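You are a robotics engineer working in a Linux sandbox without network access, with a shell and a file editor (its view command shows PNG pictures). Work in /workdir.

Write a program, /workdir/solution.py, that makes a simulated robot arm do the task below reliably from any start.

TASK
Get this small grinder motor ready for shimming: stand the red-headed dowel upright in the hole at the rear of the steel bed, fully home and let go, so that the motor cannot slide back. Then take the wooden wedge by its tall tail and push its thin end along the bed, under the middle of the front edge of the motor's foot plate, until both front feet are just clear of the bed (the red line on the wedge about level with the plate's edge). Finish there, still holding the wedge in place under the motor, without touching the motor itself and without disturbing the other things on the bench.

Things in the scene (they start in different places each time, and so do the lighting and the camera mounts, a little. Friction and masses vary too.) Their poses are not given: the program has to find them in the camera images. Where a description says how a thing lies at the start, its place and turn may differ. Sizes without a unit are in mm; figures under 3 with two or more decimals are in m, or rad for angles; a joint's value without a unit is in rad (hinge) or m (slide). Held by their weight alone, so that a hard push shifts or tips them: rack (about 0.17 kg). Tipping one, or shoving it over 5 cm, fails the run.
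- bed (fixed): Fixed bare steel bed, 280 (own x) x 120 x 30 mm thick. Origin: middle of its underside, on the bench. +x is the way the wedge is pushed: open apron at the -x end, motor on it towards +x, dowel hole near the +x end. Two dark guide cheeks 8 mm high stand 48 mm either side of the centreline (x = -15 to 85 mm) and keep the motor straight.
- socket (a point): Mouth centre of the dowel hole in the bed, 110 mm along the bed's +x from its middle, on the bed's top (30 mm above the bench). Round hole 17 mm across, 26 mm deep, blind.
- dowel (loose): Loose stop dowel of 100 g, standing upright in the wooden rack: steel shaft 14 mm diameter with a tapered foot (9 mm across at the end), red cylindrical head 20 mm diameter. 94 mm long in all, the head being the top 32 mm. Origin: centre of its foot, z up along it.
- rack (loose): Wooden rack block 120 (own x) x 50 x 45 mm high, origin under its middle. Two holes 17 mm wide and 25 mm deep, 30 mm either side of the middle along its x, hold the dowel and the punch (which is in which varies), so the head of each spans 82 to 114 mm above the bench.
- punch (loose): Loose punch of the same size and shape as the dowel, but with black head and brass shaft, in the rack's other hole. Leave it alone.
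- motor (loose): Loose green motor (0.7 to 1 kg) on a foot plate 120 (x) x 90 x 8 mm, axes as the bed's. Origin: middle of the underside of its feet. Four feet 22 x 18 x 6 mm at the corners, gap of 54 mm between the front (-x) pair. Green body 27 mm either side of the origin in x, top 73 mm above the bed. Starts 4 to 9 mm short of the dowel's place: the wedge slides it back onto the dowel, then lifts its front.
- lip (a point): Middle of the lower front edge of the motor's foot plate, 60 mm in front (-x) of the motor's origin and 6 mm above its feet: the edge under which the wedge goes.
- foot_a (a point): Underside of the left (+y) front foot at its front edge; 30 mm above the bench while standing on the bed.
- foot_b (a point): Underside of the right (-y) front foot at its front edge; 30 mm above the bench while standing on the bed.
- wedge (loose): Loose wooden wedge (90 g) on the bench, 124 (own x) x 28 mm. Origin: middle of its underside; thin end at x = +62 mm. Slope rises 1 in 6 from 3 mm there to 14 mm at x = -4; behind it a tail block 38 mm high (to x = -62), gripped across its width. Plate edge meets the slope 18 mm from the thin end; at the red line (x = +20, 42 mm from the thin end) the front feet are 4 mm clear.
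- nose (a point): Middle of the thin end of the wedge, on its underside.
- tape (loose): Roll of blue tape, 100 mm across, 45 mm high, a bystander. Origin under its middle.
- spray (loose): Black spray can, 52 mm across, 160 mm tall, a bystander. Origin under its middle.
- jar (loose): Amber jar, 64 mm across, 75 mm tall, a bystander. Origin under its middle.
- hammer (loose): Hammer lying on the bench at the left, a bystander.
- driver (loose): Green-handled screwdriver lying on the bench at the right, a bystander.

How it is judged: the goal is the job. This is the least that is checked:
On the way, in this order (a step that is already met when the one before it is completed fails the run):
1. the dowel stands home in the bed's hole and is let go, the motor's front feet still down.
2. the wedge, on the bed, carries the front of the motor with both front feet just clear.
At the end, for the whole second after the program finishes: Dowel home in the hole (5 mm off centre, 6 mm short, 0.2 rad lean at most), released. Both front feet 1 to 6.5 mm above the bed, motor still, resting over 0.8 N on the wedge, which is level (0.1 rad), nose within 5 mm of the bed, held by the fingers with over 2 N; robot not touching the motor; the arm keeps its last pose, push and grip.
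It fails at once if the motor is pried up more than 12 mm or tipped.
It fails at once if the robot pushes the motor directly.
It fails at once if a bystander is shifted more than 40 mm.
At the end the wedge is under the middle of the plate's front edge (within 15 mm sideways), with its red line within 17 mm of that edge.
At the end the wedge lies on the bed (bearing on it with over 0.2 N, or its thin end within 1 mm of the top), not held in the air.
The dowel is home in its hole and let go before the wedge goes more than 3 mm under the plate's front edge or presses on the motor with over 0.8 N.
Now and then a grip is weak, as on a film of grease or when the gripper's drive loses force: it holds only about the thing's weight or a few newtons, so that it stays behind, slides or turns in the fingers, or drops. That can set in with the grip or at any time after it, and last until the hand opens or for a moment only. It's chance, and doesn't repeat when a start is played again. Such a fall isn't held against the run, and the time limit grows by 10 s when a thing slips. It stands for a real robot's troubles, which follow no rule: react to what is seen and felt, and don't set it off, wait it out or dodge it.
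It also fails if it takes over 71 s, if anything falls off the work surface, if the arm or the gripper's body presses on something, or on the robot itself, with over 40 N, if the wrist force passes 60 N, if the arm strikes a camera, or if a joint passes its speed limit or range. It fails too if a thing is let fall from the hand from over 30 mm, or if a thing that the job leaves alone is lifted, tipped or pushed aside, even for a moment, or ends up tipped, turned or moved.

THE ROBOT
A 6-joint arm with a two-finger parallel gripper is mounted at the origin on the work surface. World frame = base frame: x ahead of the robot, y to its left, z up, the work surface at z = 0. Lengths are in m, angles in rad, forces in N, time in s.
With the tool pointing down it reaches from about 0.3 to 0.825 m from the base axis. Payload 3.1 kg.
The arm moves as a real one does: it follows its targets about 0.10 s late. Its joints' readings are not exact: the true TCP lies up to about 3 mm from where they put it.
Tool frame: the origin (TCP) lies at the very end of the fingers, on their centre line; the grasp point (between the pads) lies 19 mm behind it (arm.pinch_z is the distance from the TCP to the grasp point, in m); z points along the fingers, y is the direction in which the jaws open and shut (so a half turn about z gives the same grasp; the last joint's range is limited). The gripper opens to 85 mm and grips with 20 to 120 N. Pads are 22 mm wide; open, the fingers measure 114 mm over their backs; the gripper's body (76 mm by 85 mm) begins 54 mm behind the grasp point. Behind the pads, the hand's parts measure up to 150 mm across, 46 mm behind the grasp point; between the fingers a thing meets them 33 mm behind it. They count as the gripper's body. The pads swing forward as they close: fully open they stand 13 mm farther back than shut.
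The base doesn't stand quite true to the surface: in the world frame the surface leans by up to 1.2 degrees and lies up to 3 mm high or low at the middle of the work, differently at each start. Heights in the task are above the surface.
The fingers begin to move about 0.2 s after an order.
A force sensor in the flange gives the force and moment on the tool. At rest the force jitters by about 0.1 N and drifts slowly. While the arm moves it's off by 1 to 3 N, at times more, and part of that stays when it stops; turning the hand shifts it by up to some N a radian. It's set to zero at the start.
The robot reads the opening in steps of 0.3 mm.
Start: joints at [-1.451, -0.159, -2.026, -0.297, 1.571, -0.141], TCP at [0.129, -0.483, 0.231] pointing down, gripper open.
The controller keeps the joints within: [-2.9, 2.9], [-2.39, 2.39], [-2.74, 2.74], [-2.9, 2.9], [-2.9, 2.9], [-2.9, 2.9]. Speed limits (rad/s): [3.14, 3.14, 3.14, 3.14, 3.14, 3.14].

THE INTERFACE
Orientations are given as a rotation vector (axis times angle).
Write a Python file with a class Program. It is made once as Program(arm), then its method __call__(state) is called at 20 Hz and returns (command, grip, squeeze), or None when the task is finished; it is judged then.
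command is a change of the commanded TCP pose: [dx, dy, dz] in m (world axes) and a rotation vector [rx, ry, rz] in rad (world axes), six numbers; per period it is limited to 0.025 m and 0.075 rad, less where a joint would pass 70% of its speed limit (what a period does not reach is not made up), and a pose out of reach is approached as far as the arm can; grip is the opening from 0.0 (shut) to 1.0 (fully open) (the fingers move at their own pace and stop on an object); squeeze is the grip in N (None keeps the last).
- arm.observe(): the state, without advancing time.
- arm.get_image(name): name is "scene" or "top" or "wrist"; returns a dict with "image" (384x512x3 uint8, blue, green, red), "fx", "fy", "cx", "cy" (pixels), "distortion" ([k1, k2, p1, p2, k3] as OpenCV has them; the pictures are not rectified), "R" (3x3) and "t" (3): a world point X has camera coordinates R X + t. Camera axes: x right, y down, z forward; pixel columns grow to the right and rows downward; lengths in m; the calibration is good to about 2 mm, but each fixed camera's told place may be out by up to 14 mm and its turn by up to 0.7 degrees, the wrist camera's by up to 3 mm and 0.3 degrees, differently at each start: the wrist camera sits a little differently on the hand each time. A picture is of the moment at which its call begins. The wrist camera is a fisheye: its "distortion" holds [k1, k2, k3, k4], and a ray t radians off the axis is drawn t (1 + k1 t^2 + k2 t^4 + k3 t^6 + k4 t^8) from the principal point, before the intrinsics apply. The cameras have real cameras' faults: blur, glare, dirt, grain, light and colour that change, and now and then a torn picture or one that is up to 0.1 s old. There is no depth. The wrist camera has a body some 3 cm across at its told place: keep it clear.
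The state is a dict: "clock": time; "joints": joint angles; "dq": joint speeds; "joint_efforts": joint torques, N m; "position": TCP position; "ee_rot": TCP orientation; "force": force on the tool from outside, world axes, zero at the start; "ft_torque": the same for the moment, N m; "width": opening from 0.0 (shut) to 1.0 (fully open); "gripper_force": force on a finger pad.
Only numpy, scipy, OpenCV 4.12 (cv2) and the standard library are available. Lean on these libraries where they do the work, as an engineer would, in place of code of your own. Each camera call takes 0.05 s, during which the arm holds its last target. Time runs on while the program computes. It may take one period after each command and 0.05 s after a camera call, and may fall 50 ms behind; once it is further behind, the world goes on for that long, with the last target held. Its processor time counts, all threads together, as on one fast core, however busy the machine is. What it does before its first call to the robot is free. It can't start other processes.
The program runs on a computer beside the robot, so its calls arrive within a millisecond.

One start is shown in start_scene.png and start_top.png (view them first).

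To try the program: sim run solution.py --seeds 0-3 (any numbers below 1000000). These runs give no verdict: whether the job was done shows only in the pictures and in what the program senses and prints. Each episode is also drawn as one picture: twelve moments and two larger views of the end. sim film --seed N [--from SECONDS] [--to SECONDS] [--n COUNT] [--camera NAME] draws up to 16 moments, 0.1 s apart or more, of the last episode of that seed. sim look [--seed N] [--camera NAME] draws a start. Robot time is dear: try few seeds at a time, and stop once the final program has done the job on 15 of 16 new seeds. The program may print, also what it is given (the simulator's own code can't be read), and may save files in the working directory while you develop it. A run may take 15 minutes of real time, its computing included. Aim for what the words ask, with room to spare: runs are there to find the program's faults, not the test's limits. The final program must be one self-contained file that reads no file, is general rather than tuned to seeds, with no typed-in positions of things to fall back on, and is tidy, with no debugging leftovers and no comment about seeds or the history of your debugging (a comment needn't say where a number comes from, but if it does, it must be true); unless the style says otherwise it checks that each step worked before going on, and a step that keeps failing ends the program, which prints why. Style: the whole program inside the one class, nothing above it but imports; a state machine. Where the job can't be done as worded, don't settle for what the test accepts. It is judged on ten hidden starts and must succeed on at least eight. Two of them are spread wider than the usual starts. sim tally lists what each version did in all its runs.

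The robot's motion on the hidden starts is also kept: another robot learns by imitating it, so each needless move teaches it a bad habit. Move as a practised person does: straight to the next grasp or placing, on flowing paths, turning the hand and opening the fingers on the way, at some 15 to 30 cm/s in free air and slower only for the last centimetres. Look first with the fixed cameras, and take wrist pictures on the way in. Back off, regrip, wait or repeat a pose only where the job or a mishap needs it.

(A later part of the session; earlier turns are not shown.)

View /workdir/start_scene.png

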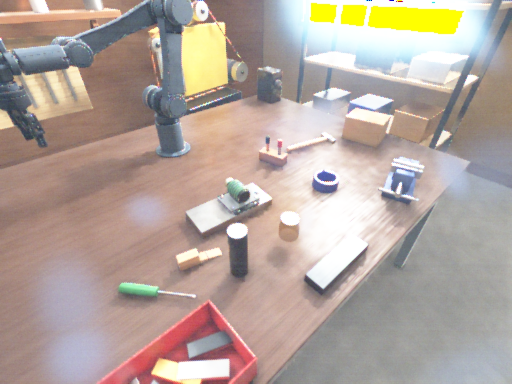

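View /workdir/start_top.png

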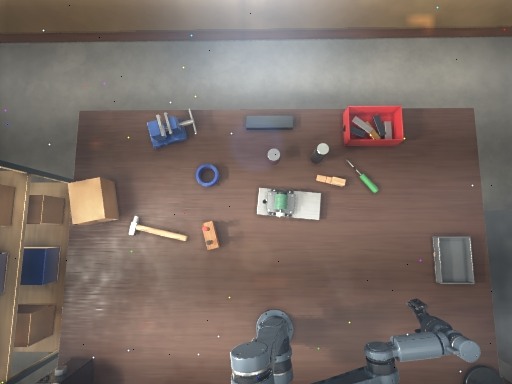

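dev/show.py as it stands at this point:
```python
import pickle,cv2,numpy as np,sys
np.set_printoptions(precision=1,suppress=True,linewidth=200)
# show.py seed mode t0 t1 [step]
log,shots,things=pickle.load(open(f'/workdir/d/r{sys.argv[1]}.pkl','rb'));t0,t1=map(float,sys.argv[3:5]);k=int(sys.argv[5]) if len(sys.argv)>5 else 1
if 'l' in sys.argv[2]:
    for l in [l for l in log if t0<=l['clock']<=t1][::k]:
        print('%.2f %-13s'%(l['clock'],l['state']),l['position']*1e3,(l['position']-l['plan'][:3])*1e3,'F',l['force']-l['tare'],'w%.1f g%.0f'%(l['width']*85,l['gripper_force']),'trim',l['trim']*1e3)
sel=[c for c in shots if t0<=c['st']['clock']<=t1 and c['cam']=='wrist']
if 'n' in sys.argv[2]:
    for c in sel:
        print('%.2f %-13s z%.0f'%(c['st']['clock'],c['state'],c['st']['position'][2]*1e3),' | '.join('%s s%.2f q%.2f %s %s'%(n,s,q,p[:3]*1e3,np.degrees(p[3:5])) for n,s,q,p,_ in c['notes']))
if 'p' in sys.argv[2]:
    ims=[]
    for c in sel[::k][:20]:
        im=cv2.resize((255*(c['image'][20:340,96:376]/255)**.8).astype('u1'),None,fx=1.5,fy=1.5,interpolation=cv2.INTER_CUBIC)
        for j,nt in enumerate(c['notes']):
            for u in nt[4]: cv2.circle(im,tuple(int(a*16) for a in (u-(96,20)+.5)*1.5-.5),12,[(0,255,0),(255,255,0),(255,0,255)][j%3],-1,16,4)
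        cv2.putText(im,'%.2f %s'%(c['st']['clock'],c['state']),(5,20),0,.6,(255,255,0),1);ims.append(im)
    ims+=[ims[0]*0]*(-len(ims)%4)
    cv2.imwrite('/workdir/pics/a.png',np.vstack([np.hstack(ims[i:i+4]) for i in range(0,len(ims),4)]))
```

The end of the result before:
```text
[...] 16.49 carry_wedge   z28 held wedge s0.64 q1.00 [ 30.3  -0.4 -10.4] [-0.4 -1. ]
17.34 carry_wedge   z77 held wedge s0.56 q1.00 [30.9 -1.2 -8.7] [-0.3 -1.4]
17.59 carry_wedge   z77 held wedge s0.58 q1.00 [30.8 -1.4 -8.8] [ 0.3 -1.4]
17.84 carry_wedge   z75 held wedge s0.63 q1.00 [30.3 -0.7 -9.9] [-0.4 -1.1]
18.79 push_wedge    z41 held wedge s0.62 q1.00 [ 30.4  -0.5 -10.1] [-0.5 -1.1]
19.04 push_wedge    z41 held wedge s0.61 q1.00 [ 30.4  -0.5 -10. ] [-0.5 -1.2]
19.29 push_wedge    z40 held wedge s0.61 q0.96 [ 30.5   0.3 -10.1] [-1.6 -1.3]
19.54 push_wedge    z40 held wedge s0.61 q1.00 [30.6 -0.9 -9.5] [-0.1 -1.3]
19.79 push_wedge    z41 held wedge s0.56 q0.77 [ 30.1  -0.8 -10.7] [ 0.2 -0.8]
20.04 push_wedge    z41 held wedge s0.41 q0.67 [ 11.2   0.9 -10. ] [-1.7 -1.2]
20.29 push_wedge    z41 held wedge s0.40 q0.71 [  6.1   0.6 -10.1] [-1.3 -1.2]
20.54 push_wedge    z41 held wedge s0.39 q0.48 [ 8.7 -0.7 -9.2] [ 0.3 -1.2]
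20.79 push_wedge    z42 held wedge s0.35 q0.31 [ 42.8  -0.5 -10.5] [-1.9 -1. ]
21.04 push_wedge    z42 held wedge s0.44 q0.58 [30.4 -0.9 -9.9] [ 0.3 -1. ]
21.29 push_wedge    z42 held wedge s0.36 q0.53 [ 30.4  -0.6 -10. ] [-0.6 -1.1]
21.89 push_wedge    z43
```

```bash
cd /workdir; python3 dev/show.py 3 l 5 12.2;python3 dev/show.py 3 l 17.8 22 2; python3 dev/show.py 3 p 7 13; cp pics/a.png pics/b.png;  python3 dev/show.py 3 p 15.9 23 2
```

View /workdir/pics/b.png

View /workdir/pics/a.png

View /workdir/pics/film_65_3.png

```text
5.04 reach_dowel   [570.8 308.  113.4] [-0.3 -2.6 16.2] F [-1.4  0.  -0.4] w50.9 g0 trim [ 1.9  3.9 -2.9  4.1 14.9  5.1]
5.09 reach_dowel   [570.9 308.1 107.9] [-0.2 -2.5 14.5] F [-1.6 -0.5 -0. ] w50.9 g0 trim [ 1.9  4.3 -2.9  4.5 14.7  5.3]
5.14 reach_dowel   [571.  308.2 102.8] [-0.1 -2.4 12.3] F [-1.7 -0.  -0.1] w50.9 g0 trim [ 1.9  4.6 -2.9  4.9 14.4  5.5]
5.19 reach_dowel   [571.1 308.4  98.5] [-0.  -2.2  9.8] F [-1.6  0.2  0. ] w50.9 g0 trim [ 1.9  5.  -2.9  5.3 14.2  5.7]
5.24 reach_dowel   [571.1 308.6  94.9] [ 0.  -2.   7.3] F [-1.5 -0.1 -0.2] w50.9 g0 trim [ 1.9  5.3 -2.9  5.7 13.9  5.9]
5.29 reach_dowel   [571.2 308.8  92.4] [ 0.1 -1.7  5.2] F [-1.5  0.  -0.7] w50.9 g0 trim [ 1.9  5.5 -2.9  6.  13.8  6.1]
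5.34 grip_dowel    [571.2 309.2  90.8] [ 0.1 -1.4  3.6] F [-1.9 -0.  -0.5] w50.9 g0 trim [ 1.9  5.5 -2.9  6.  13.8  6.1]
5.39 grip_dowel    [571.2 309.5  90. ] [ 0.2 -1.   2.8] F [-1.8 -0.2 -0.2] w50.9 g0 trim [ 1.9  5.5 -2.9  6.  13.8  6.1]
5.44 grip_dowel    [571.2 309.9  89.7] [ 0.1 -0.6  2.6] F [-1.6 -0.2  0.1] w50.9 g0 trim [ 1.9  5.5 -2.9  6.  13.8  6.1]
5.49 grip_dowel    [571.1 310.3  89.8] [ 0.1 -0.2  2.6] F [-1.5 -0.2 -0.4] w50.9 g0 trim [ 1.9  5.5 -2.9  6.  13.8  6.1]
5.54 grip_dowel    [571.1 310.6  89.8] [-0.   0.   2.7] F [-1.4 -0.4 -0.3] w50.9 g0 trim [ 1.9  5.5 -2.9  6.  13.8  6.1]
5.59 grip_dowel    [571.  310.8  89.8] [-0.1  0.2  2.7] F [-1.5 -0.2 -0.2] w45.2 g0 trim [ 1.9  5.5 -2.9  6.  13.8  6.1]
5.64 grip_dowel    [570.9 310.9  89.8] [-0.2  0.3  2.7] F [-1.3 -0.4 -0.5] w37.7 g0 trim [ 1.9  5.5 -2.9  6.  13.8  6.1]
5.69 grip_dowel    [570.8 311.   89.8] [-0.2  0.5  2.7] F [-1.6 -0.2 -0.5] w30.5 g0 trim [ 1.9  5.5 -2.9  6.  13.8  6.1]
5.74 grip_dowel    [570.9 310.9  89.8] [-0.2  0.4  2.7] F [-1.3 -0.4  0.1] w22.7 g0 trim [ 1.9  5.5 -2.9  6.  13.8  6.1]
5.79 grip_dowel    [570.9 311.   90. ] [-0.1  0.5  2.9] F [-1.3 -0.3 -0.3] w18.7 g32 trim [ 1.9  5.5 -2.9  6.  13.8  6.1]
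5.84 grip_dowel    [570.9 311.1  90. ] [-0.2  0.6  2.8] F [-1.2 -0.6  0.6] w18.7 g32 trim [ 1.9  5.5 -2.9  6.  13.8  6.1]
5.89 carry_dowel   [570.9 311.1  90. ] [-0.2  0.6  2.7] F [-1.3  0.   0.9] w18.7 g32 trim [ 1.9  5.4 -3.4  5.8 14.   6.1]
5.94 carry_dowel   [570.9 311.1  90. ] [-0.2  0.5  1.8] F [-1.2 -0.2  0.7] w18.7 g32 trim [ 2.   5.4 -3.8  5.6 14.2  6.2]
5.99 carry_dowel   [570.9 311.1  90. ] [-0.2  0.5 -0.5] F [-1.6 -0.1  0.7] w18.7 g32 trim [ 2.   5.3 -4.2  5.5 14.4  6.1]
6.04 carry_dowel   [570.9 311.1  90. ] [-0.2  0.5 -4.5] F [-1.6 -0.4  0.8] w18.7 g32 trim [ 2.   5.2 -4.2  5.4 14.6  6.1]
6.09 carry_dowel   [570.9 311.1  90. ] [ -0.2   0.5 -10.2] F [-1.6 -0.2  0.8] w18.7 g32 trim [ 2.1  5.1 -4.2  5.3 14.7  6. ]
6.14 carry_dowel   [570.  310.8  89.9] [ -1.1   0.2 -17.3] F [-0.1  0.5  2.2] w18.7 g32 trim [ 2.2  5.1 -4.2  5.2 14.3  6. ]
6.19 carry_dowel   [567.8 309.3  90.3] [ -3.3  -1.3 -24.9] F [-0.5 -0.  -2.3] w18.7 g32 trim [ 2.7  5.3 -4.2  5.1 12.8  6.7]
6.24 carry_dowel   [566.5 308.3  93.6] [ -4.6  -2.3 -29.6] F [-2.6  0.1 -3.4] w18.7 g32 trim [ 3.4  5.6 -4.2  5.2 11.3  7.8]
6.29 carry_dowel   [567.5 308.4 101.4] [ -3.6  -2.2 -29.7] F [-2.   0.2 -2.1] w18.7 g32 trim [ 3.9  6.  -4.2  5.3  9.8  8.7]
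6.34 carry_dowel   [569.  308.7 110.4] [ -2.1  -1.8 -28.7] F [-1.9 -0.1 -1.7] w18.7 g32 trim [ 4.3  6.2 -4.2  5.5  8.4  9.3]
6.39 carry_dowel   [569.9 309.1 118.8] [ -1.2  -1.4 -27.8] F [-1.7  0.5 -1.9] w18.7 g32 trim [ 4.4  6.5 -4.2  5.7  7.4  9.8]
6.44 carry_dowel   [570.4 309.4 126.7] [ -0.7  -0.6 -26.1] F [-1.6  0.2 -1.9] w18.7 g32 trim [ 4.6  6.6 -4.2  5.9  6.6 10.1]
6.49 carry_dowel   [570.8 309.6 134.4] [ -0.3   1.  -23. ] F [-1.7 -0.1 -1.5] w18.7 g32 trim [ 4.6  6.8 -4.2  6.   5.9 10.3]
6.54 carry_dowel   [571.1 309.8 141.7] [  0.1   3.7 -18.6] F [-1.8  0.1 -1.3] w18.7 g32 trim [ 4.6  6.9 -4.2  6.3  5.6 10.4]
6.59 carry_dowel   [571.1 309.8 147.9] [  0.1   7.8 -13.7] F [-1.1  0.3 -0.6] w18.7 g32 trim [ 4.6  6.9 -4.2  6.3  5.5 10.4]
6.64 carry_dowel   [570.8 309.7 153.2] [-0.1 13.  -8.8] F [-1.7  0.8 -0.8] w18.7 g32 trim [ 4.6  6.9 -4.2  6.3  5.7 10.1]
6.69 carry_dowel   [570.4 309.  156.9] [-0.5 19.1 -5.1] F [-2.4  0.8 -2. ] w18.7 g32 trim [ 4.7  6.9 -4.2  6.3  6.2  9.8]
6.74 carry_dowel   [570.6 308.2 160.6] [-0.2 26.3 -1.4] F [-1.4  1.1 -1.2] w18.7 g32 trim [ 4.8  6.9 -4.2  6.3  7.2  9. ]
6.79 carry_dowel   [571.3 303.5 163. ] [ 0.6 30.3  1. ] F [-1.5  1.6 -0.8] w18.7 g32 trim [ 4.7  6.9 -4.2  6.3  8.6  7.9]
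6.84 carry_dowel   [571.7 295.8 163. ] [ 1.  31.9  1. ] F [-1.8  0.9 -2.1] w18.7 g32 trim [ 4.6  6.9 -4.2  6.3  9.8  7. ]
6.89 carry_dowel   [571.3 287.7 162.4] [ 0.8 33.1  0.4] F [-1.6  0.2 -2.5] w18.7 g32 trim [ 4.5  6.9 -4.3  6.3 10.7  6.2]
6.94 carry_dowel   [571.  279.  162.3] [ 0.6 33.8  0.3] F [-2.1  0.5 -1.5] w18.7 g32 trim [ 4.5  6.9 -4.3  6.3 11.2  5.5]
6.99 carry_dowel   [570.7 269.8 162.1] [ 0.4 33.9  0.1] F [-1.  -0.1 -2. ] w18.7 g32 trim [ 4.4  6.9 -4.3  6.3 11.4  4.8]
7.04 carry_dowel   [570.2 260.4 161.7] [-0.  33.9 -0.3] F [-1.9 -1.  -1.6] w18.7 g32 trim [ 4.5  6.9 -4.3  6.3 11.3  4.1]
7.09 carry_dowel   [569.9 251.1 161.4] [-0.2 33.9 -0.6] F [-1.1 -0.  -1.4] w18.7 g32 trim [ 4.6  6.9 -4.2  6.3 11.   3.4]
7.14 carry_dowel   [569.9 241.9 161.5] [-0.1 34.  -0.5] F [-1.7  0.2 -2.4] w18.7 g32 trim [ 4.6  6.9 -4.1  6.3 10.8  2.6]
7.19 carry_dowel   [570.  232.7 161.7] [ 0.1 34.1 -0.3] F [-2.4 -0.5 -1.7] w18.7 g32 trim [ 4.7  6.9 -4.1  6.3 10.7  1.9]
7.24 carry_dowel   [570.1 223.4 161.8] [ 0.2 34.2 -0.2] F [-1.6 -0.3 -1.8] w18.7 g32 trim [ 4.7  6.9 -4.1  6.3 10.8  1.2]
7.29 carry_dowel   [570.1 214.1 161.9] [ 0.3 34.2 -0.1] F [-3.  -0.6 -1.8] w18.7 g32 trim [ 4.7  6.9 -4.   6.3 11.   0.5]
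7.34 carry_dowel   [570.2 204.7 162. ] [ 0.5 34.1  0. ] F [-2.2 -1.  -1. ] w18.7 g32 trim [ 4.6  6.9 -4.1  6.3 11.2  0.1]
7.39 carry_dowel   [570.2 195.3 162.1] [ 0.6 34.2  0.1] F [-2.7 -0.7 -1.8] w18.7 g32 trim [ 4.6  6.9 -4.1  6.3 11.6 -0.3]
7.44 carry_dowel   [570.2 186.  162.1] [ 0.7 34.2  0.1] F [-2.7 -0.6 -1.5] w18.7 g32 trim [ 4.5  6.9 -4.1  6.3 12.  -0.7]
7.49 carry_dowel   [570.2 176.7 162.2] [ 0.8 34.2  0.2] F [-1.8 -1.1 -1. ] w18.7 g32 trim [ 4.4  6.9 -4.1  6.3 12.4 -0.9]
7.54 carry_dowel   [570.1 167.3 162.2] [ 0.8 34.2  0.2] F [-1.8 -0.9 -1.5] w18.7 g32 trim [ 4.4  6.9 -4.1  6.3 12.9 -1. ]
7.59 carry_dowel   [570.1 158.  162.2] [ 0.9 34.2  0.2] F [-2.5 -0.9 -1.4] w18.7 g32 trim [ 4.3  6.9 -4.2  6.3 13.4 -1.1]
7.69 carry_dowel   [570.9 140.1 162.3] [ 1.8 25.6  0.3] F [-2.4 -1.5 -1.7] w18.7 g32 trim [ 4.   6.9 -4.2  6.3 13.9 -1.1]
7.74 carry_dowel   [571.3 131.6 162.3] [ 2.3 26.4  0.3] F [-2.2 -2.1 -1.4] w18.7 g32 trim [ 3.7  6.9 -4.3  6.3 14.4 -1. ]
7.79 carry_dowel   [570.9 123.7 162.2] [ 2.  27.3  0.2] F [-2.8 -1.6 -1.2] w18.7 g32 trim [ 3.5  6.9 -4.3  6.3 14.5 -0.8]
7.89 carry_dowel   [570.7 108.8 162.2] [ 2.  20.6  0.8] F [-2.1 -2.4 -0.5] w18.7 g32 trim [ 3.2  6.9 -4.3  6.3 14.2 -0.4]
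7.94 carry_dowel   [570.2 104.  162.2] [ 2.  23.3  1.9] F [-2.6 -1.  -0.9] w18.7 g32 trim [ 3.1  6.9 -4.4  6.3 14.1 -0.1]
7.99 carry_dowel   [569.5  99.6 162. ] [ 1.8 25.1  3.6] F [-3.  -0.2 -1. ] w18.7 g32 trim [ 3.   6.9 -4.4  6.3 14.6  0.2]
8.04 carry_dowel   [568.8  94.  161.4] [ 1.7 24.1  5.5] F [-2.4 -1.4 -0.9] w18.7 g32 trim [ 3.   6.9 -4.4  6.3 15.   0.5]
8.14 carry_dowel   [567.9  82.4 158.8] [ 1.4 14.6  6.1] F [-2.4 -1.6 -1.5] w18.7 g32 trim [ 3.   6.9 -4.4  6.3 15.3  0.6]
8.19 carry_dowel   [568.1  77.  157.8] [2.2 8.5 8.5] F [-2.1 -2.6 -1. ] w18.7 g32 trim [ 3.   6.9 -4.4  6.3 15.7  0.9]
8.24 carry_dowel   [567.9  72.  156.1] [ 2.6  0.7 10.7] F [-2.1 -2.5 -1.5] w18.7 g32 trim [ 2.8  6.9 -4.4  6.3 15.9  1.4]
8.29 carry_dowel   [567.5  69.8 154.6] [ 2.7 -4.7 13.5] F [-2.7 -1.8 -0.9] w18.7 g32 trim [ 2.8  6.9 -4.4  6.3 15.3  2.3]
8.39 carry_dowel   [566.3  72.4 149.7] [ 1.9 -4.4 13.1] F [-2.9 -2.7 -1.3] w18.7 g32 trim [ 2.8  6.9 -4.4  6.3 14.6  3.3]
8.44 insert_dowel  [566.4  73.6 147.4] [ 2.2 -4.3 15.4] F [-1.9 -2.  -0.1] w18.7 g32 trim [ 2.8  6.9 -4.4  6.3 13.9  4.5]
8.49 insert_dowel  [566.2  75.3 143.4] [ 1.9 -2.6 16.3] F [-2.  -2.7 -0.8] w18.7 g32 trim [ 2.6  6.9 -4.4  6.3 13.3  5.6]
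8.54 insert_dowel  [565.4  77.5 138.1] [ 1.1 -0.3 16.4] F [-2.  -2.3 -1.1] w18.7 g32 trim [ 2.5  6.9 -4.4  6.  12.9  6.2]
8.59 insert_dowel  [564.8  79.4 132.8] [ 0.5  1.5 16.7] F [-1.9 -1.9 -1. ] w18.7 g32 trim [ 2.4  6.9 -4.4  5.4 12.6  6.6]
8.64 insert_dowel  [564.4  80.9 127.4] [ 0.2  3.1 16.9] F [-2.5 -1.6 -0.8] w18.7 g32 trim [ 2.4  6.9 -4.4  4.7 12.5  6.8]
8.69 insert_dowel  [564.1  82.  121.7] [-0.2  4.3 16. ] F [-2.1 -1.6 -0.7] w18.7 g32 trim [ 2.4  6.9 -4.4  3.7 12.4  6.8]
8.74 insert_dowel  [563.7  82.9 115.9] [-0.5  5.1 14.1] F [-0.2  0.6 -0.5] w18.7 g32 trim [ 2.4  6.9 -4.4  3.7 12.4  6.8]
8.79 insert_dowel  [563.6  83.4 110.5] [-0.7  5.6 12. ] F [ 0.   0.2 -0.3] w18.7 g32 trim [ 2.4  6.9 -4.4  3.7 12.4  6.8]
8.84 insert_dowel  [563.5  83.2 105.8] [-0.8  5.5  9.4] F [-0.6 -0.2 -0.7] w18.7 g32 trim [ 2.4  6.9 -4.4  3.7 12.4  6.8]
8.89 insert_dowel  [563.5  83.3 102. ] [-0.8  5.5  6.7] F [ 0.2  0.  -0.7] w18.7 g32 trim [ 2.4  6.9 -4.4  3.7 12.4  6.8]
8.94 insert_dowel  [563.5  83.2  99. ] [-0.8  5.5  4.7] F [ 0.3 -0.2 -0.6] w18.7 g32 trim [ 2.4  6.9 -4.4  3.7 12.4  6.8]
8.99 insert_dowel  [564.1  83.2  98. ] [-0.2  5.4  4.2] F [-0.  -0.   2.8] w18.7 g32 trim [ 2.4  6.9 -4.4  3.7 12.4  6.8]
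9.04 insert_dowel  [564.9  83.2  97.9] [ 0.6  5.5 -0.1] F [-2.  -0.1  7.8] w18.7 g33 trim [ 2.4  6.9 -4.4  3.7 12.4  6.8]
9.09 insert_dowel  [565.2  83.2  97.8] [ 0.9  5.4 -0.9] F [-1.6 -0.3  8.1] w18.7 g33 trim [ 2.4  6.9 -4.4  3.7 12.4  6.8]
9.14 insert_dowel  [565.2  83.3  97.8] [ 0.9  5.5 -2.5] F [-1.6 -0.4  7.5] w18.7 g33 trim [ 2.4  6.9 -4.4  3.7 12.4  6.8]
9.19 insert_dowel  [564.9  83.2  97.9] [ 0.6  5.4 -5. ] F [ 0.6 -0.2  6. ] w18.7 g33 trim [ 2.4  6.9 -4.4  3.7 12.4  6.8]
9.24 insert_dowel  [564.1  83.1  97.9] [-0.2  5.3 -8. ] F [ 0.7 -0.2  4.7] w18.7 g33 trim [ 2.4  6.9 -4.4  3.7 12.4  6.8]
9.29 insert_dowel  [562.6  82.9  98.1] [ -1.7   5.2 -11. ] F [ 0.3 -0.   2.4] w18.7 g32 trim [ 2.4  6.9 -4.4  3.7 12.4  6.8]
9.34 insert_dowel  [560.6  82.6  98.4] [ -3.7   4.8 -13.2] F [-1.  -0.3 -1.7] w18.7 g32 trim [ 2.4  6.9 -4.4  3.7 12.4  6.8]
9.39 insert_dowel  [560.1  82.2 100.7] [ -4.2   4.5 -12.5] F [-0.9 -0.5 -2.1] w18.7 g32 trim [ 2.4  6.9 -4.4  3.7 12.4  6.8]
9.44 insert_dowel  [561.2  81.8 105.2] [-3.1  4.  -8.7] F [-0.5 -0.2 -0.5] w18.7 g32 trim [ 2.4  6.9 -4.4  3.7 12.4  6.8]
9.49 insert_dowel  [562.4  81.4 109.2] [-1.9  3.6 -4.8] F [ 0.1 -0.4  0.2] w18.7 g32 trim [ 2.4  6.9 -4.4  3.7 12.4  6.8]
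9.54 insert_dowel  [563.1  81.  111.7] [-1.2  3.3 -2.2] F [ 0.  -0.2 -0.1] w18.7 g32 trim [ 2.4  6.9 -4.4  3.7 12.4  6.8]
9.59 insert_dowel  [563.3  80.7 112.9] [-1.   3.  -1.1] F [-0.4 -0.4 -0.2] w18.7 g32 trim [ 2.4  6.9 -4.4  3.7 12.4  6.8]
9.64 insert_dowel  [563.3  80.5 113.3] [-1.   2.7 -0.6] F [-0.4  0.2 -0.8] w18.7 g32 trim [ 2.4  6.9 -4.4  3.7 12.4  6.8]
9.69 insert_dowel  [563.4  80.3 113.5] [-0.9  2.5  0.3] F [-0.2 -0.  -0.8] w18.7 g32 trim [ 2.4  6.9 -4.4  3.7 12.4  6.8]
9.74 insert_dowel  [563.5  80.2 113.8] [-0.8  2.4  2. ] F [-0.1 -0.2 -0.8] w18.7 g32 trim [ 2.4  6.9 -4.4  3.7 12.4  6.8]
9.79 insert_dowel  [563.5  80.1 113.8] [-0.8  2.3  4.4] F [-0.2 -0.  -0.6] w18.7 g32 trim [ 2.4  6.9 -4.4  3.7 12.4  6.8]
9.84 insert_dowel  [563.5  80.  113.7] [-0.8  2.3  7.2] F [-0.1 -0.1 -0.8] w18.7 g32 trim [ 2.4  6.9 -4.4  3.7 12.4  6.8]
9.89 insert_dowel  [564.3  80.  114.1] [ 0.   2.3 10.6] F [-0.6 -0.4 -0.4] w18.7 g32 trim [ 2.4  6.9 -4.4  3.7 12.4  6.8]
9.94 insert_dowel  [566.1  80.1 114.2] [ 1.8  2.3 13.3] F [-0.1 -0.1  1.8] w18.7 g32 trim [ 2.4  6.9 -4.4  3.7 12.4  6.8]
9.99 insert_dowel  [567.1  80.1 112.4] [ 2.8  2.3 14.2] F [0.3 0.  0.4] w18.7 g32 trim [ 2.4  6.9 -4.4  3.7 12.4  6.8]
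10.04 insert_dowel  [567.   80.1 109.2] [ 2.7  2.3 12.8] F [0.1 0.7 0.6] w18.7 g32 trim [ 2.4  6.9 -4.4  3.7 12.4  6.8]
10.09 insert_dowel  [566.4  80.  105.3] [ 2.1  2.3 10. ] F [0.2 0.2 0.4] w18.7 g32 trim [ 2.4  6.9 -4.4  3.7 12.4  6.8]
10.14 insert_dowel  [565.7  80.  101.8] [1.4 2.3 7.4] F [-0.5  0.1  0.3] w18.7 g32 trim [ 2.4  6.9 -4.4  3.7 12.4  6.8]
10.19 insert_dowel  [565.2  80.   99.4] [0.9 2.3 5.9] F [0.  0.2 0.1] w18.7 g32 trim [ 2.4  6.9 -4.4  3.7 12.4  6.8]
10.24 insert_dowel  [565.   80.   97.7] [0.8 2.2 5.2] F [ 0.6 -0.6  0.3] w18.7 g32 trim [ 2.4  6.9 -4.4  3.7 12.4  6.8]
10.29 insert_dowel  [564.9  80.   96.4] [0.6 2.3 4.8] F [ 0.3 -0.5  0.6] w18.7 g32 trim [ 2.4  6.9 -4.4  3.7 12.4  6.8]
10.34 insert_dowel  [564.8  80.   95.2] [0.5 2.2 4.5] F [-0.3 -0.3  0.2] w18.7 g32 trim [ 2.4  6.9 -4.4  3.7 12.4  6.8]
10.39 insert_dowel  [564.7  79.8  94.2] [0.4 2.  4.3] F [0.2 0.1 0.7] w18.7 g32 trim [ 2.4  6.9 -4.4  3.7 12.4  6.8]
10.44 insert_dowel  [564.7  79.5  93.2] [0.4 1.8 4.2] F [-0.2 -0.3  0.3] w18.7 g32 trim [ 2.4  6.9 -4.4  3.7 12.4  6.8]
10.49 insert_dowel  [564.6  79.4  92.1] [0.3 1.6 4. ] F [-0.2 -0.4  1.3] w18.7 g32 trim [ 2.4  6.9 -4.4  3.7 12.4  6.8]
10.54 insert_dowel  [564.6  79.3  91.1] [0.3 1.5 3.9] F [0.9 0.1 1.3] w18.7 g32 trim [ 2.4  6.9 -4.4  3.7 12.4  6.8]
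10.59 insert_dowel  [564.5  79.2  90.2] [0.3 1.5 3.9] F [0.8 0.1 0.7] w18.7 g32 trim [ 2.4  6.9 -4.4  3.7 12.4  6.8]
10.64 insert_dowel  [564.5  79.2  89.3] [0.2 1.4 3.8] F [ 0.8 -0.3  0.6] w18.7 g32 trim [ 2.4  6.9 -4.4  3.7 12.4  6.8]
10.69 insert_dowel  [564.5  79.2  88.3] [0.2 1.4 3.8] F [ 1.4 -0.3  0.9] w18.7 g32 trim [ 2.4  6.9 -4.4  3.7 12.4  6.8]
10.74 insert_dowel  [564.5  79.2  87.4] [0.2 1.4 3.8] F [ 1.9 -0.2  0.7] w18.7 g32 trim [ 2.4  6.9 -4.4  3.7 12.4  6.8]
10.79 insert_dowel  [564.5  79.2  86.5] [0.2 1.4 3.8] F [1.4 0.1 0.8] w18.7 g32 trim [ 2.4  6.9 -4.4  3.7 12.4  6.8]
10.84 insert_dowel  [564.5  79.2  85.6] [0.2 1.4 4.4] F [ 1.9 -0.1  0.7] w18.7 g32 trim [ 2.4  6.9 -4.4  3.7 12.4  6.8]
10.89 insert_dowel  [564.5  79.2  84.6] [0.1 1.4 4.9] F [ 1.8 -0.2  0.9] w18.7 g32 trim [ 2.4  6.9 -4.4  3.7 12.4  6.8]
10.94 insert_dowel  [564.5  79.2  83.5] [0.1 1.4 5.2] F [ 2.1 -0.4  1.3] w18.7 g32 trim [ 2.4  6.9 -4.4  3.7 12.4  6.8]
10.99 insert_dowel  [564.5  79.2  82. ] [0.1 1.4 5.3] F [ 2.3 -0.3  1. ] w18.7 g32 trim [ 2.4  6.9 -4.4  3.7 12.4  6.8]
11.04 insert_dowel  [564.5  79.3  80.6] [0.  1.5 5.3] F [ 2.2 -0.5  1.3] w18.7 g32 trim [ 2.4  6.9 -4.4  3.7 12.4  6.8]
11.09 insert_dowel  [564.5  79.3  79. ] [0.  1.5 5.3] F [ 2.4 -0.3  0.8] w18.7 g32 trim [ 2.4  6.9 -4.4  3.7 12.4  6.8]
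11.14 insert_dowel  [564.6  79.2  77.5] [-0.   1.4  5.2] F [ 2.8 -0.4  0.7] w18.7 g32 trim [ 2.4  6.9 -4.4  3.7 12.4  6.8]
11.19 insert_dowel  [564.6  79.   76. ] [-0.1  1.3  4.6] F [2.5 0.6 1.3] w18.7 g32 trim [ 2.4  6.9 -4.4  3.7 12.4  6.8]
11.24 insert_dowel  [564.6  79.   74.4] [-0.1  1.2  3.9] F [2.3 0.1 1.1] w18.7 g32 trim [ 2.4  6.9 -4.4  3.7 12.4  6.8]
11.29 insert_dowel  [564.7  79.   73.2] [-0.1  1.2  3.6] F [2.3 0.1 0.9] w18.7 g32 trim [ 2.4  6.9 -4.4  3.7 12.4  6.8]
11.34 release_dowel [564.7  79.   72.2] [-0.   1.2  0. ] F [ 0.5 -0.1  7. ] w18.7 g33 trim [ 2.4  6.9 -4.4  3.7 12.4  6.8]
11.39 release_dowel [565.2  79.   72.2] [ 0.4  1.2 -0. ] F [-0.9 -0.4  8.3] w18.7 g33 trim [ 2.4  6.9 -4.4  3.7 12.4  6.8]
11.44 release_dowel [565.2  79.   72.2] [0.4 1.3 0. ] F [-0.9 -0.1  6.7] w18.7 g33 trim [ 2.4  6.9 -4.4  3.7 12.4  6.8]
11.49 release_dowel [565.2  79.   72.2] [0.4 1.2 0. ] F [-1.  -0.5  7.2] w18.7 g33 trim [ 2.4  6.9 -4.4  3.7 12.4  6.8]
11.54 release_dowel [565.2  79.   72.2] [0.4 1.3 0. ] F [-1.  -0.4  7. ] w18.7 g33 trim [ 2.4  6.9 -4.4  3.7 12.4  6.8]
11.59 release_dowel [564.6  79.   71.3] [-0.2  1.3 -0.9] F [-0.6 -0.   0.4] w24.7 g0 trim [ 2.4  6.9 -4.4  3.7 12.4  6.8]
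11.64 release_dowel [564.6  79.   71.5] [-0.2  1.2 -0.9] F [-0.1 -0.   1.5] w31.9 g0 trim [ 2.4  6.7 -4.3  4.1 12.6  6.5]
11.69 release_dowel [564.5  79.   71.5] [-0.2  1.3 -1.9] F [0.  0.4 1.6] w39.4 g0 trim [ 2.5  6.5 -4.1  4.5 12.7  6.2]
11.74 release_dowel [564.   79.   70.8] [-0.8  1.2 -5.1] F [-0.2  0.2  0.8] w46.0 g0 trim [ 2.6  6.3 -3.9  4.9 12.8  5.6]
11.79 release_dowel [563.7  79.1  71. ] [-1.1  1.4 -9.5] F [0.3 0.2 1.3] w46.6 g0 trim [ 2.7  6.1 -3.9  5.3 13.   4.8]
11.84 release_dowel [562.8  79.1  71.7] [ -1.9   1.4 -15.1] F [ 0.3  0.5 -0.2] w46.9 g0 trim [ 3.   5.9 -3.9  5.8 13.3  3.7]
11.89 release_dowel [562.   79.1  74.4] [ -2.8   1.3 -20.5] F [0.9 0.2 0.3] w46.9 g0 trim [ 3.4  5.7 -3.9  6.  13.5  2.3]
11.94 release_dowel [561.1  79.1  78.5] [ -3.7   1.4 -25.2] F [-0.1  0.7 -0.3] w46.9 g0 trim [ 4.   5.5 -3.9  6.  13.8  0.8]
11.99 release_dowel [561.4  79.1  85.4] [ -3.3   1.3 -27.3] F [ 0.1  0.3 -0.3] w46.9 g0 trim [ 4.5  5.3 -3.9  6.  14.  -0.5]
12.04 release_dowel [562.4  79.1  94. ] [ -2.4   1.4 -27.7] F [-0.1  0.   0.5] w46.9 g0 trim [ 4.9  5.1 -3.9  5.9 14.2 -1.3]
12.09 reach_wedge   [563.2  79.1 103. ] [ -1.5   1.5 -27. ] F [0.3 0.1 0.7] w46.9 g0 trim [ 5.1  4.9 -3.9  5.7 14.5 -1.8]
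12.19 reach_wedge   [565.4  79.4 118.9] [  0.7   2.5 -18.1] F [ 0.8 -0.1  3. ] w46.9 g0 trim [ 5.   4.7 -3.9  5.4 14.6 -1.2]
17.84 carry_wedge   [ 578.8 -173.9   75. ] [ -0.7 -13.4   4.4] F [-1.3 -0.7  0. ] w26.8 g70 trim [ 4.6  4.  -6.   8.6 13.7  4.5]
17.99 carry_wedge   [ 583.8 -158.    74.8] [4.4 2.4 7.7] F [1.2 3.8 0.9] w26.8 g70 trim [ 4.6  4.  -6.   6.1 13.4  6.6]
18.09 carry_wedge   [ 582.5 -161.5   70.9] [ 3.2 -1.   9.8] F [0.  0.2 1.1] w26.8 g70 trim [ 3.6  4.  -6.   4.9 13.   8.4]
18.19 carry_wedge   [ 581.1 -162.6   64.6] [ 2.  -2.  10.7] F [ 0.9 -1.2  0.8] w26.8 g70 trim [ 3.   4.6 -6.   5.3 12.8  9.1]
18.29 carry_wedge   [ 579.6 -162.1   56.6] [ 0.8 -1.5  8.6] F [-0.1  1.2  0. ] w26.8 g70 trim [ 2.8  4.9 -6.   5.6 12.8  9.1]
18.39 carry_wedge   [ 578.9 -161.3   49.5] [ 0.2 -0.6  5.8] F [-0.9 -0.  -0.2] w26.8 g70 trim [ 2.8  4.9 -6.   5.6 12.8  9.1]
18.49 carry_wedge   [ 578.8 -160.6   44.3] [0.  0.1 2.3] F [-0.4  0.2 -0.2] w26.8 g70 trim [ 2.8  4.9 -6.   5.6 12.8  9.1]
18.59 carry_wedge   [ 579.  -160.    41.8] [0.3 0.7 1.3] F [-0.5  0.6 -0. ] w26.8 g70 trim [ 2.8  4.9 -6.   5.6 12.8  9.1]
18.69 carry_wedge   [ 579.8 -159.8   41.1] [1.  0.9 1.7] F [-1.5  0.8  3. ] w26.8 g70 trim [ 2.8  4.9 -6.   5.6 12.8  9.1]
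18.79 push_wedge    [ 580.3 -160.    40.6] [ 1.6  0.7 -0.1] F [-2.1  1.   6.6] w26.8 g71 trim [ 2.8  4.9 -6.   5.6 12.8  9.1]
18.94 push_wedge    [ 580.5 -160.    40.5] [ 1.9  0.  -0.5] F [-1.7  0.6  8.1] w26.8 g71 trim [ 2.8  4.9 -6.   5.6 12.8  9.1]
19.04 push_wedge    [ 580.5 -160.    40.5] [ 2.  -2.  -0.9] F [-2.1  0.8  7.9] w26.8 g71 trim [ 2.8  4.9 -6.   5.6 12.8  9.1]
19.19 push_wedge    [ 580.3 -160.    40.3] [ 1.9 -5.3 -1.4] F [-0.7 -0.2  8.9] w26.8 g71 trim [ 2.8  4.9 -6.   5.6 12.8  9.1]
19.29 push_wedge    [ 579.4 -159.9   40.2] [ 1.2 -9.2 -2. ] F [-0.3 -1.7  9.7] w26.8 g71 trim [ 2.8  4.9 -6.   5.6 12.8  9.1]
19.44 push_wedge    [ 579.  -156.    40.4] [ 1.  -9.3 -2.2] F [-0.8 -2.3  9.1] w26.8 g71 trim [ 2.8  4.9 -6.   5.6 12.8  9.1]
19.54 push_wedge    [ 578.7 -152.1   40.5] [ 0.9 -9.4 -2.5] F [-0.2 -1.7  7.9] w26.8 g71 trim [ 2.8  4.9 -6.   5.6 12.8  9.1]
19.69 push_wedge    [ 578.3 -147.8   40.5] [ 0.7 -9.  -2.7] F [-0.3 -1.9  7.6] w26.8 g71 trim [ 2.8  4.9 -6.   5.6 12.8  9.1]
19.79 push_wedge    [ 578.  -143.9   40.6] [ 0.6 -9.1 -2.9] F [-0.3 -1.9  7. ] w26.8 g71 trim [ 2.8  4.9 -6.   5.6 12.8  9.1]
19.94 push_wedge    [ 577.5 -139.5   40.6] [ 0.4 -8.8 -3.1] F [-0.9 -1.6  6.9] w26.8 g71 trim [ 2.8  4.9 -6.   5.6 12.8  9.1]
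20.04 push_wedge    [ 577.3 -135.7   40.7] [ 0.4 -8.9 -3.2] F [-1.1 -1.4  6.1] w26.8 g71 trim [ 2.8  4.9 -6.   5.6 12.8  9.1]
20.19 push_wedge    [ 576.8 -131.5   40.7] [ 0.2 -8.7 -3.3] F [-0.9 -2.2  6.3] w26.8 g71 trim [ 2.8  4.9 -6.   5.6 12.8  9.1]
20.29 push_wedge    [ 576.2 -130.    41.2] [ -0.2 -11.2  -3. ] F [-0.6 -3.   6.5] w26.8 g71 trim [ 2.8  4.9 -6.   5.6 12.8  9.1]
20.44 push_wedge    [ 575.8 -126.1   41.4] [ -0.5 -11.3  -3.1] F [-0.9 -3.9  6.4] w26.8 g71 trim [ 2.8  4.9 -6.   5.6 12.8  9.1]
20.54 push_wedge    [ 575.5 -122.3   41.4] [ -0.5 -11.5  -3.3] F [-0.2 -3.1  6.6] w26.8 g71 trim [ 2.8  4.9 -6.   5.6 12.8  9.1]
20.69 push_wedge    [ 575.1 -118.4   41.5] [ -0.7 -11.6  -3.3] F [-0.8 -4.9  5.9] w26.8 g71 trim [ 2.8  4.9 -6.   5.6 12.8  9.1]
20.79 push_wedge    [ 574.9 -114.6   41.5] [ -0.7 -11.8  -3.4] F [-0.5 -4.6  5.1] w26.8 g71 trim [ 2.8  4.9 -6.   5.6 12.8  9.1]
20.94 push_wedge    [ 574.5 -110.3   41.5] [ -0.9 -11.2  -3.6] F [-0.4 -4.3  5.7] w26.8 g71 trim [ 2.8  4.9 -6.   5.6 12.8  9.1]
21.04 push_wedge    [ 574.3 -106.7   41.5] [-1.  -9.9 -3.6] F [-0.7 -3.8  5. ] w26.8 g71 trim [ 2.8  4.9 -6.   5.6 12.8  9.1]
21.19 push_wedge    [ 574.  -101.5   41.9] [-1.2 -5.6 -3.1] F [-0.3 -2.9  1.4] w26.8 g70 trim [ 2.8  4.9 -6.   5.6 12.8  9.1]
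21.29 push_wedge    [574.  -98.2  41.9] [-1.2 -2.4 -2.8] F [-0.8 -2.9 -0.3] w26.8 g70 trim [ 2.8  4.9 -6.   5.6 12.8  9.1]
21.44 push_wedge    [574.1 -96.2  42. ] [-1.1 -0.4 -2.2] F [-0.5 -2.5 -2.6] w26.8 g70 trim [ 2.8  4.9 -6.   5.6 12.8  9.1]
21.54 push_wedge    [574.2 -95.7  42. ] [-1.   0.1 -1.6] F [-0.8 -2.4 -3.2] w26.8 g70 trim [ 2.8  4.9 -6.   5.6 12.8  9.1]
21.64 push_wedge    [574.6 -95.5  42.3] [-0.6  0.3 -0.8] F [-0.8 -2.  -4.6] w26.8 g70 trim [ 2.8  4.9 -6.   5.6 12.8  9.1]
21.74 push_wedge    [575.1 -95.5  42.7] [-0.1  0.3  0.2] F [-0.4 -1.7 -4.6] w26.8 g70 trim [ 2.8  4.9 -6.   5.6 12.8  9.1]
21.84 push_wedge    [575.6 -95.5  43. ] [0.3 0.3 1.2] F [-0.8 -1.2 -4.8] w26.8 g70 trim [ 2.8  4.9 -6.   5.6 12.8  9.1]
```

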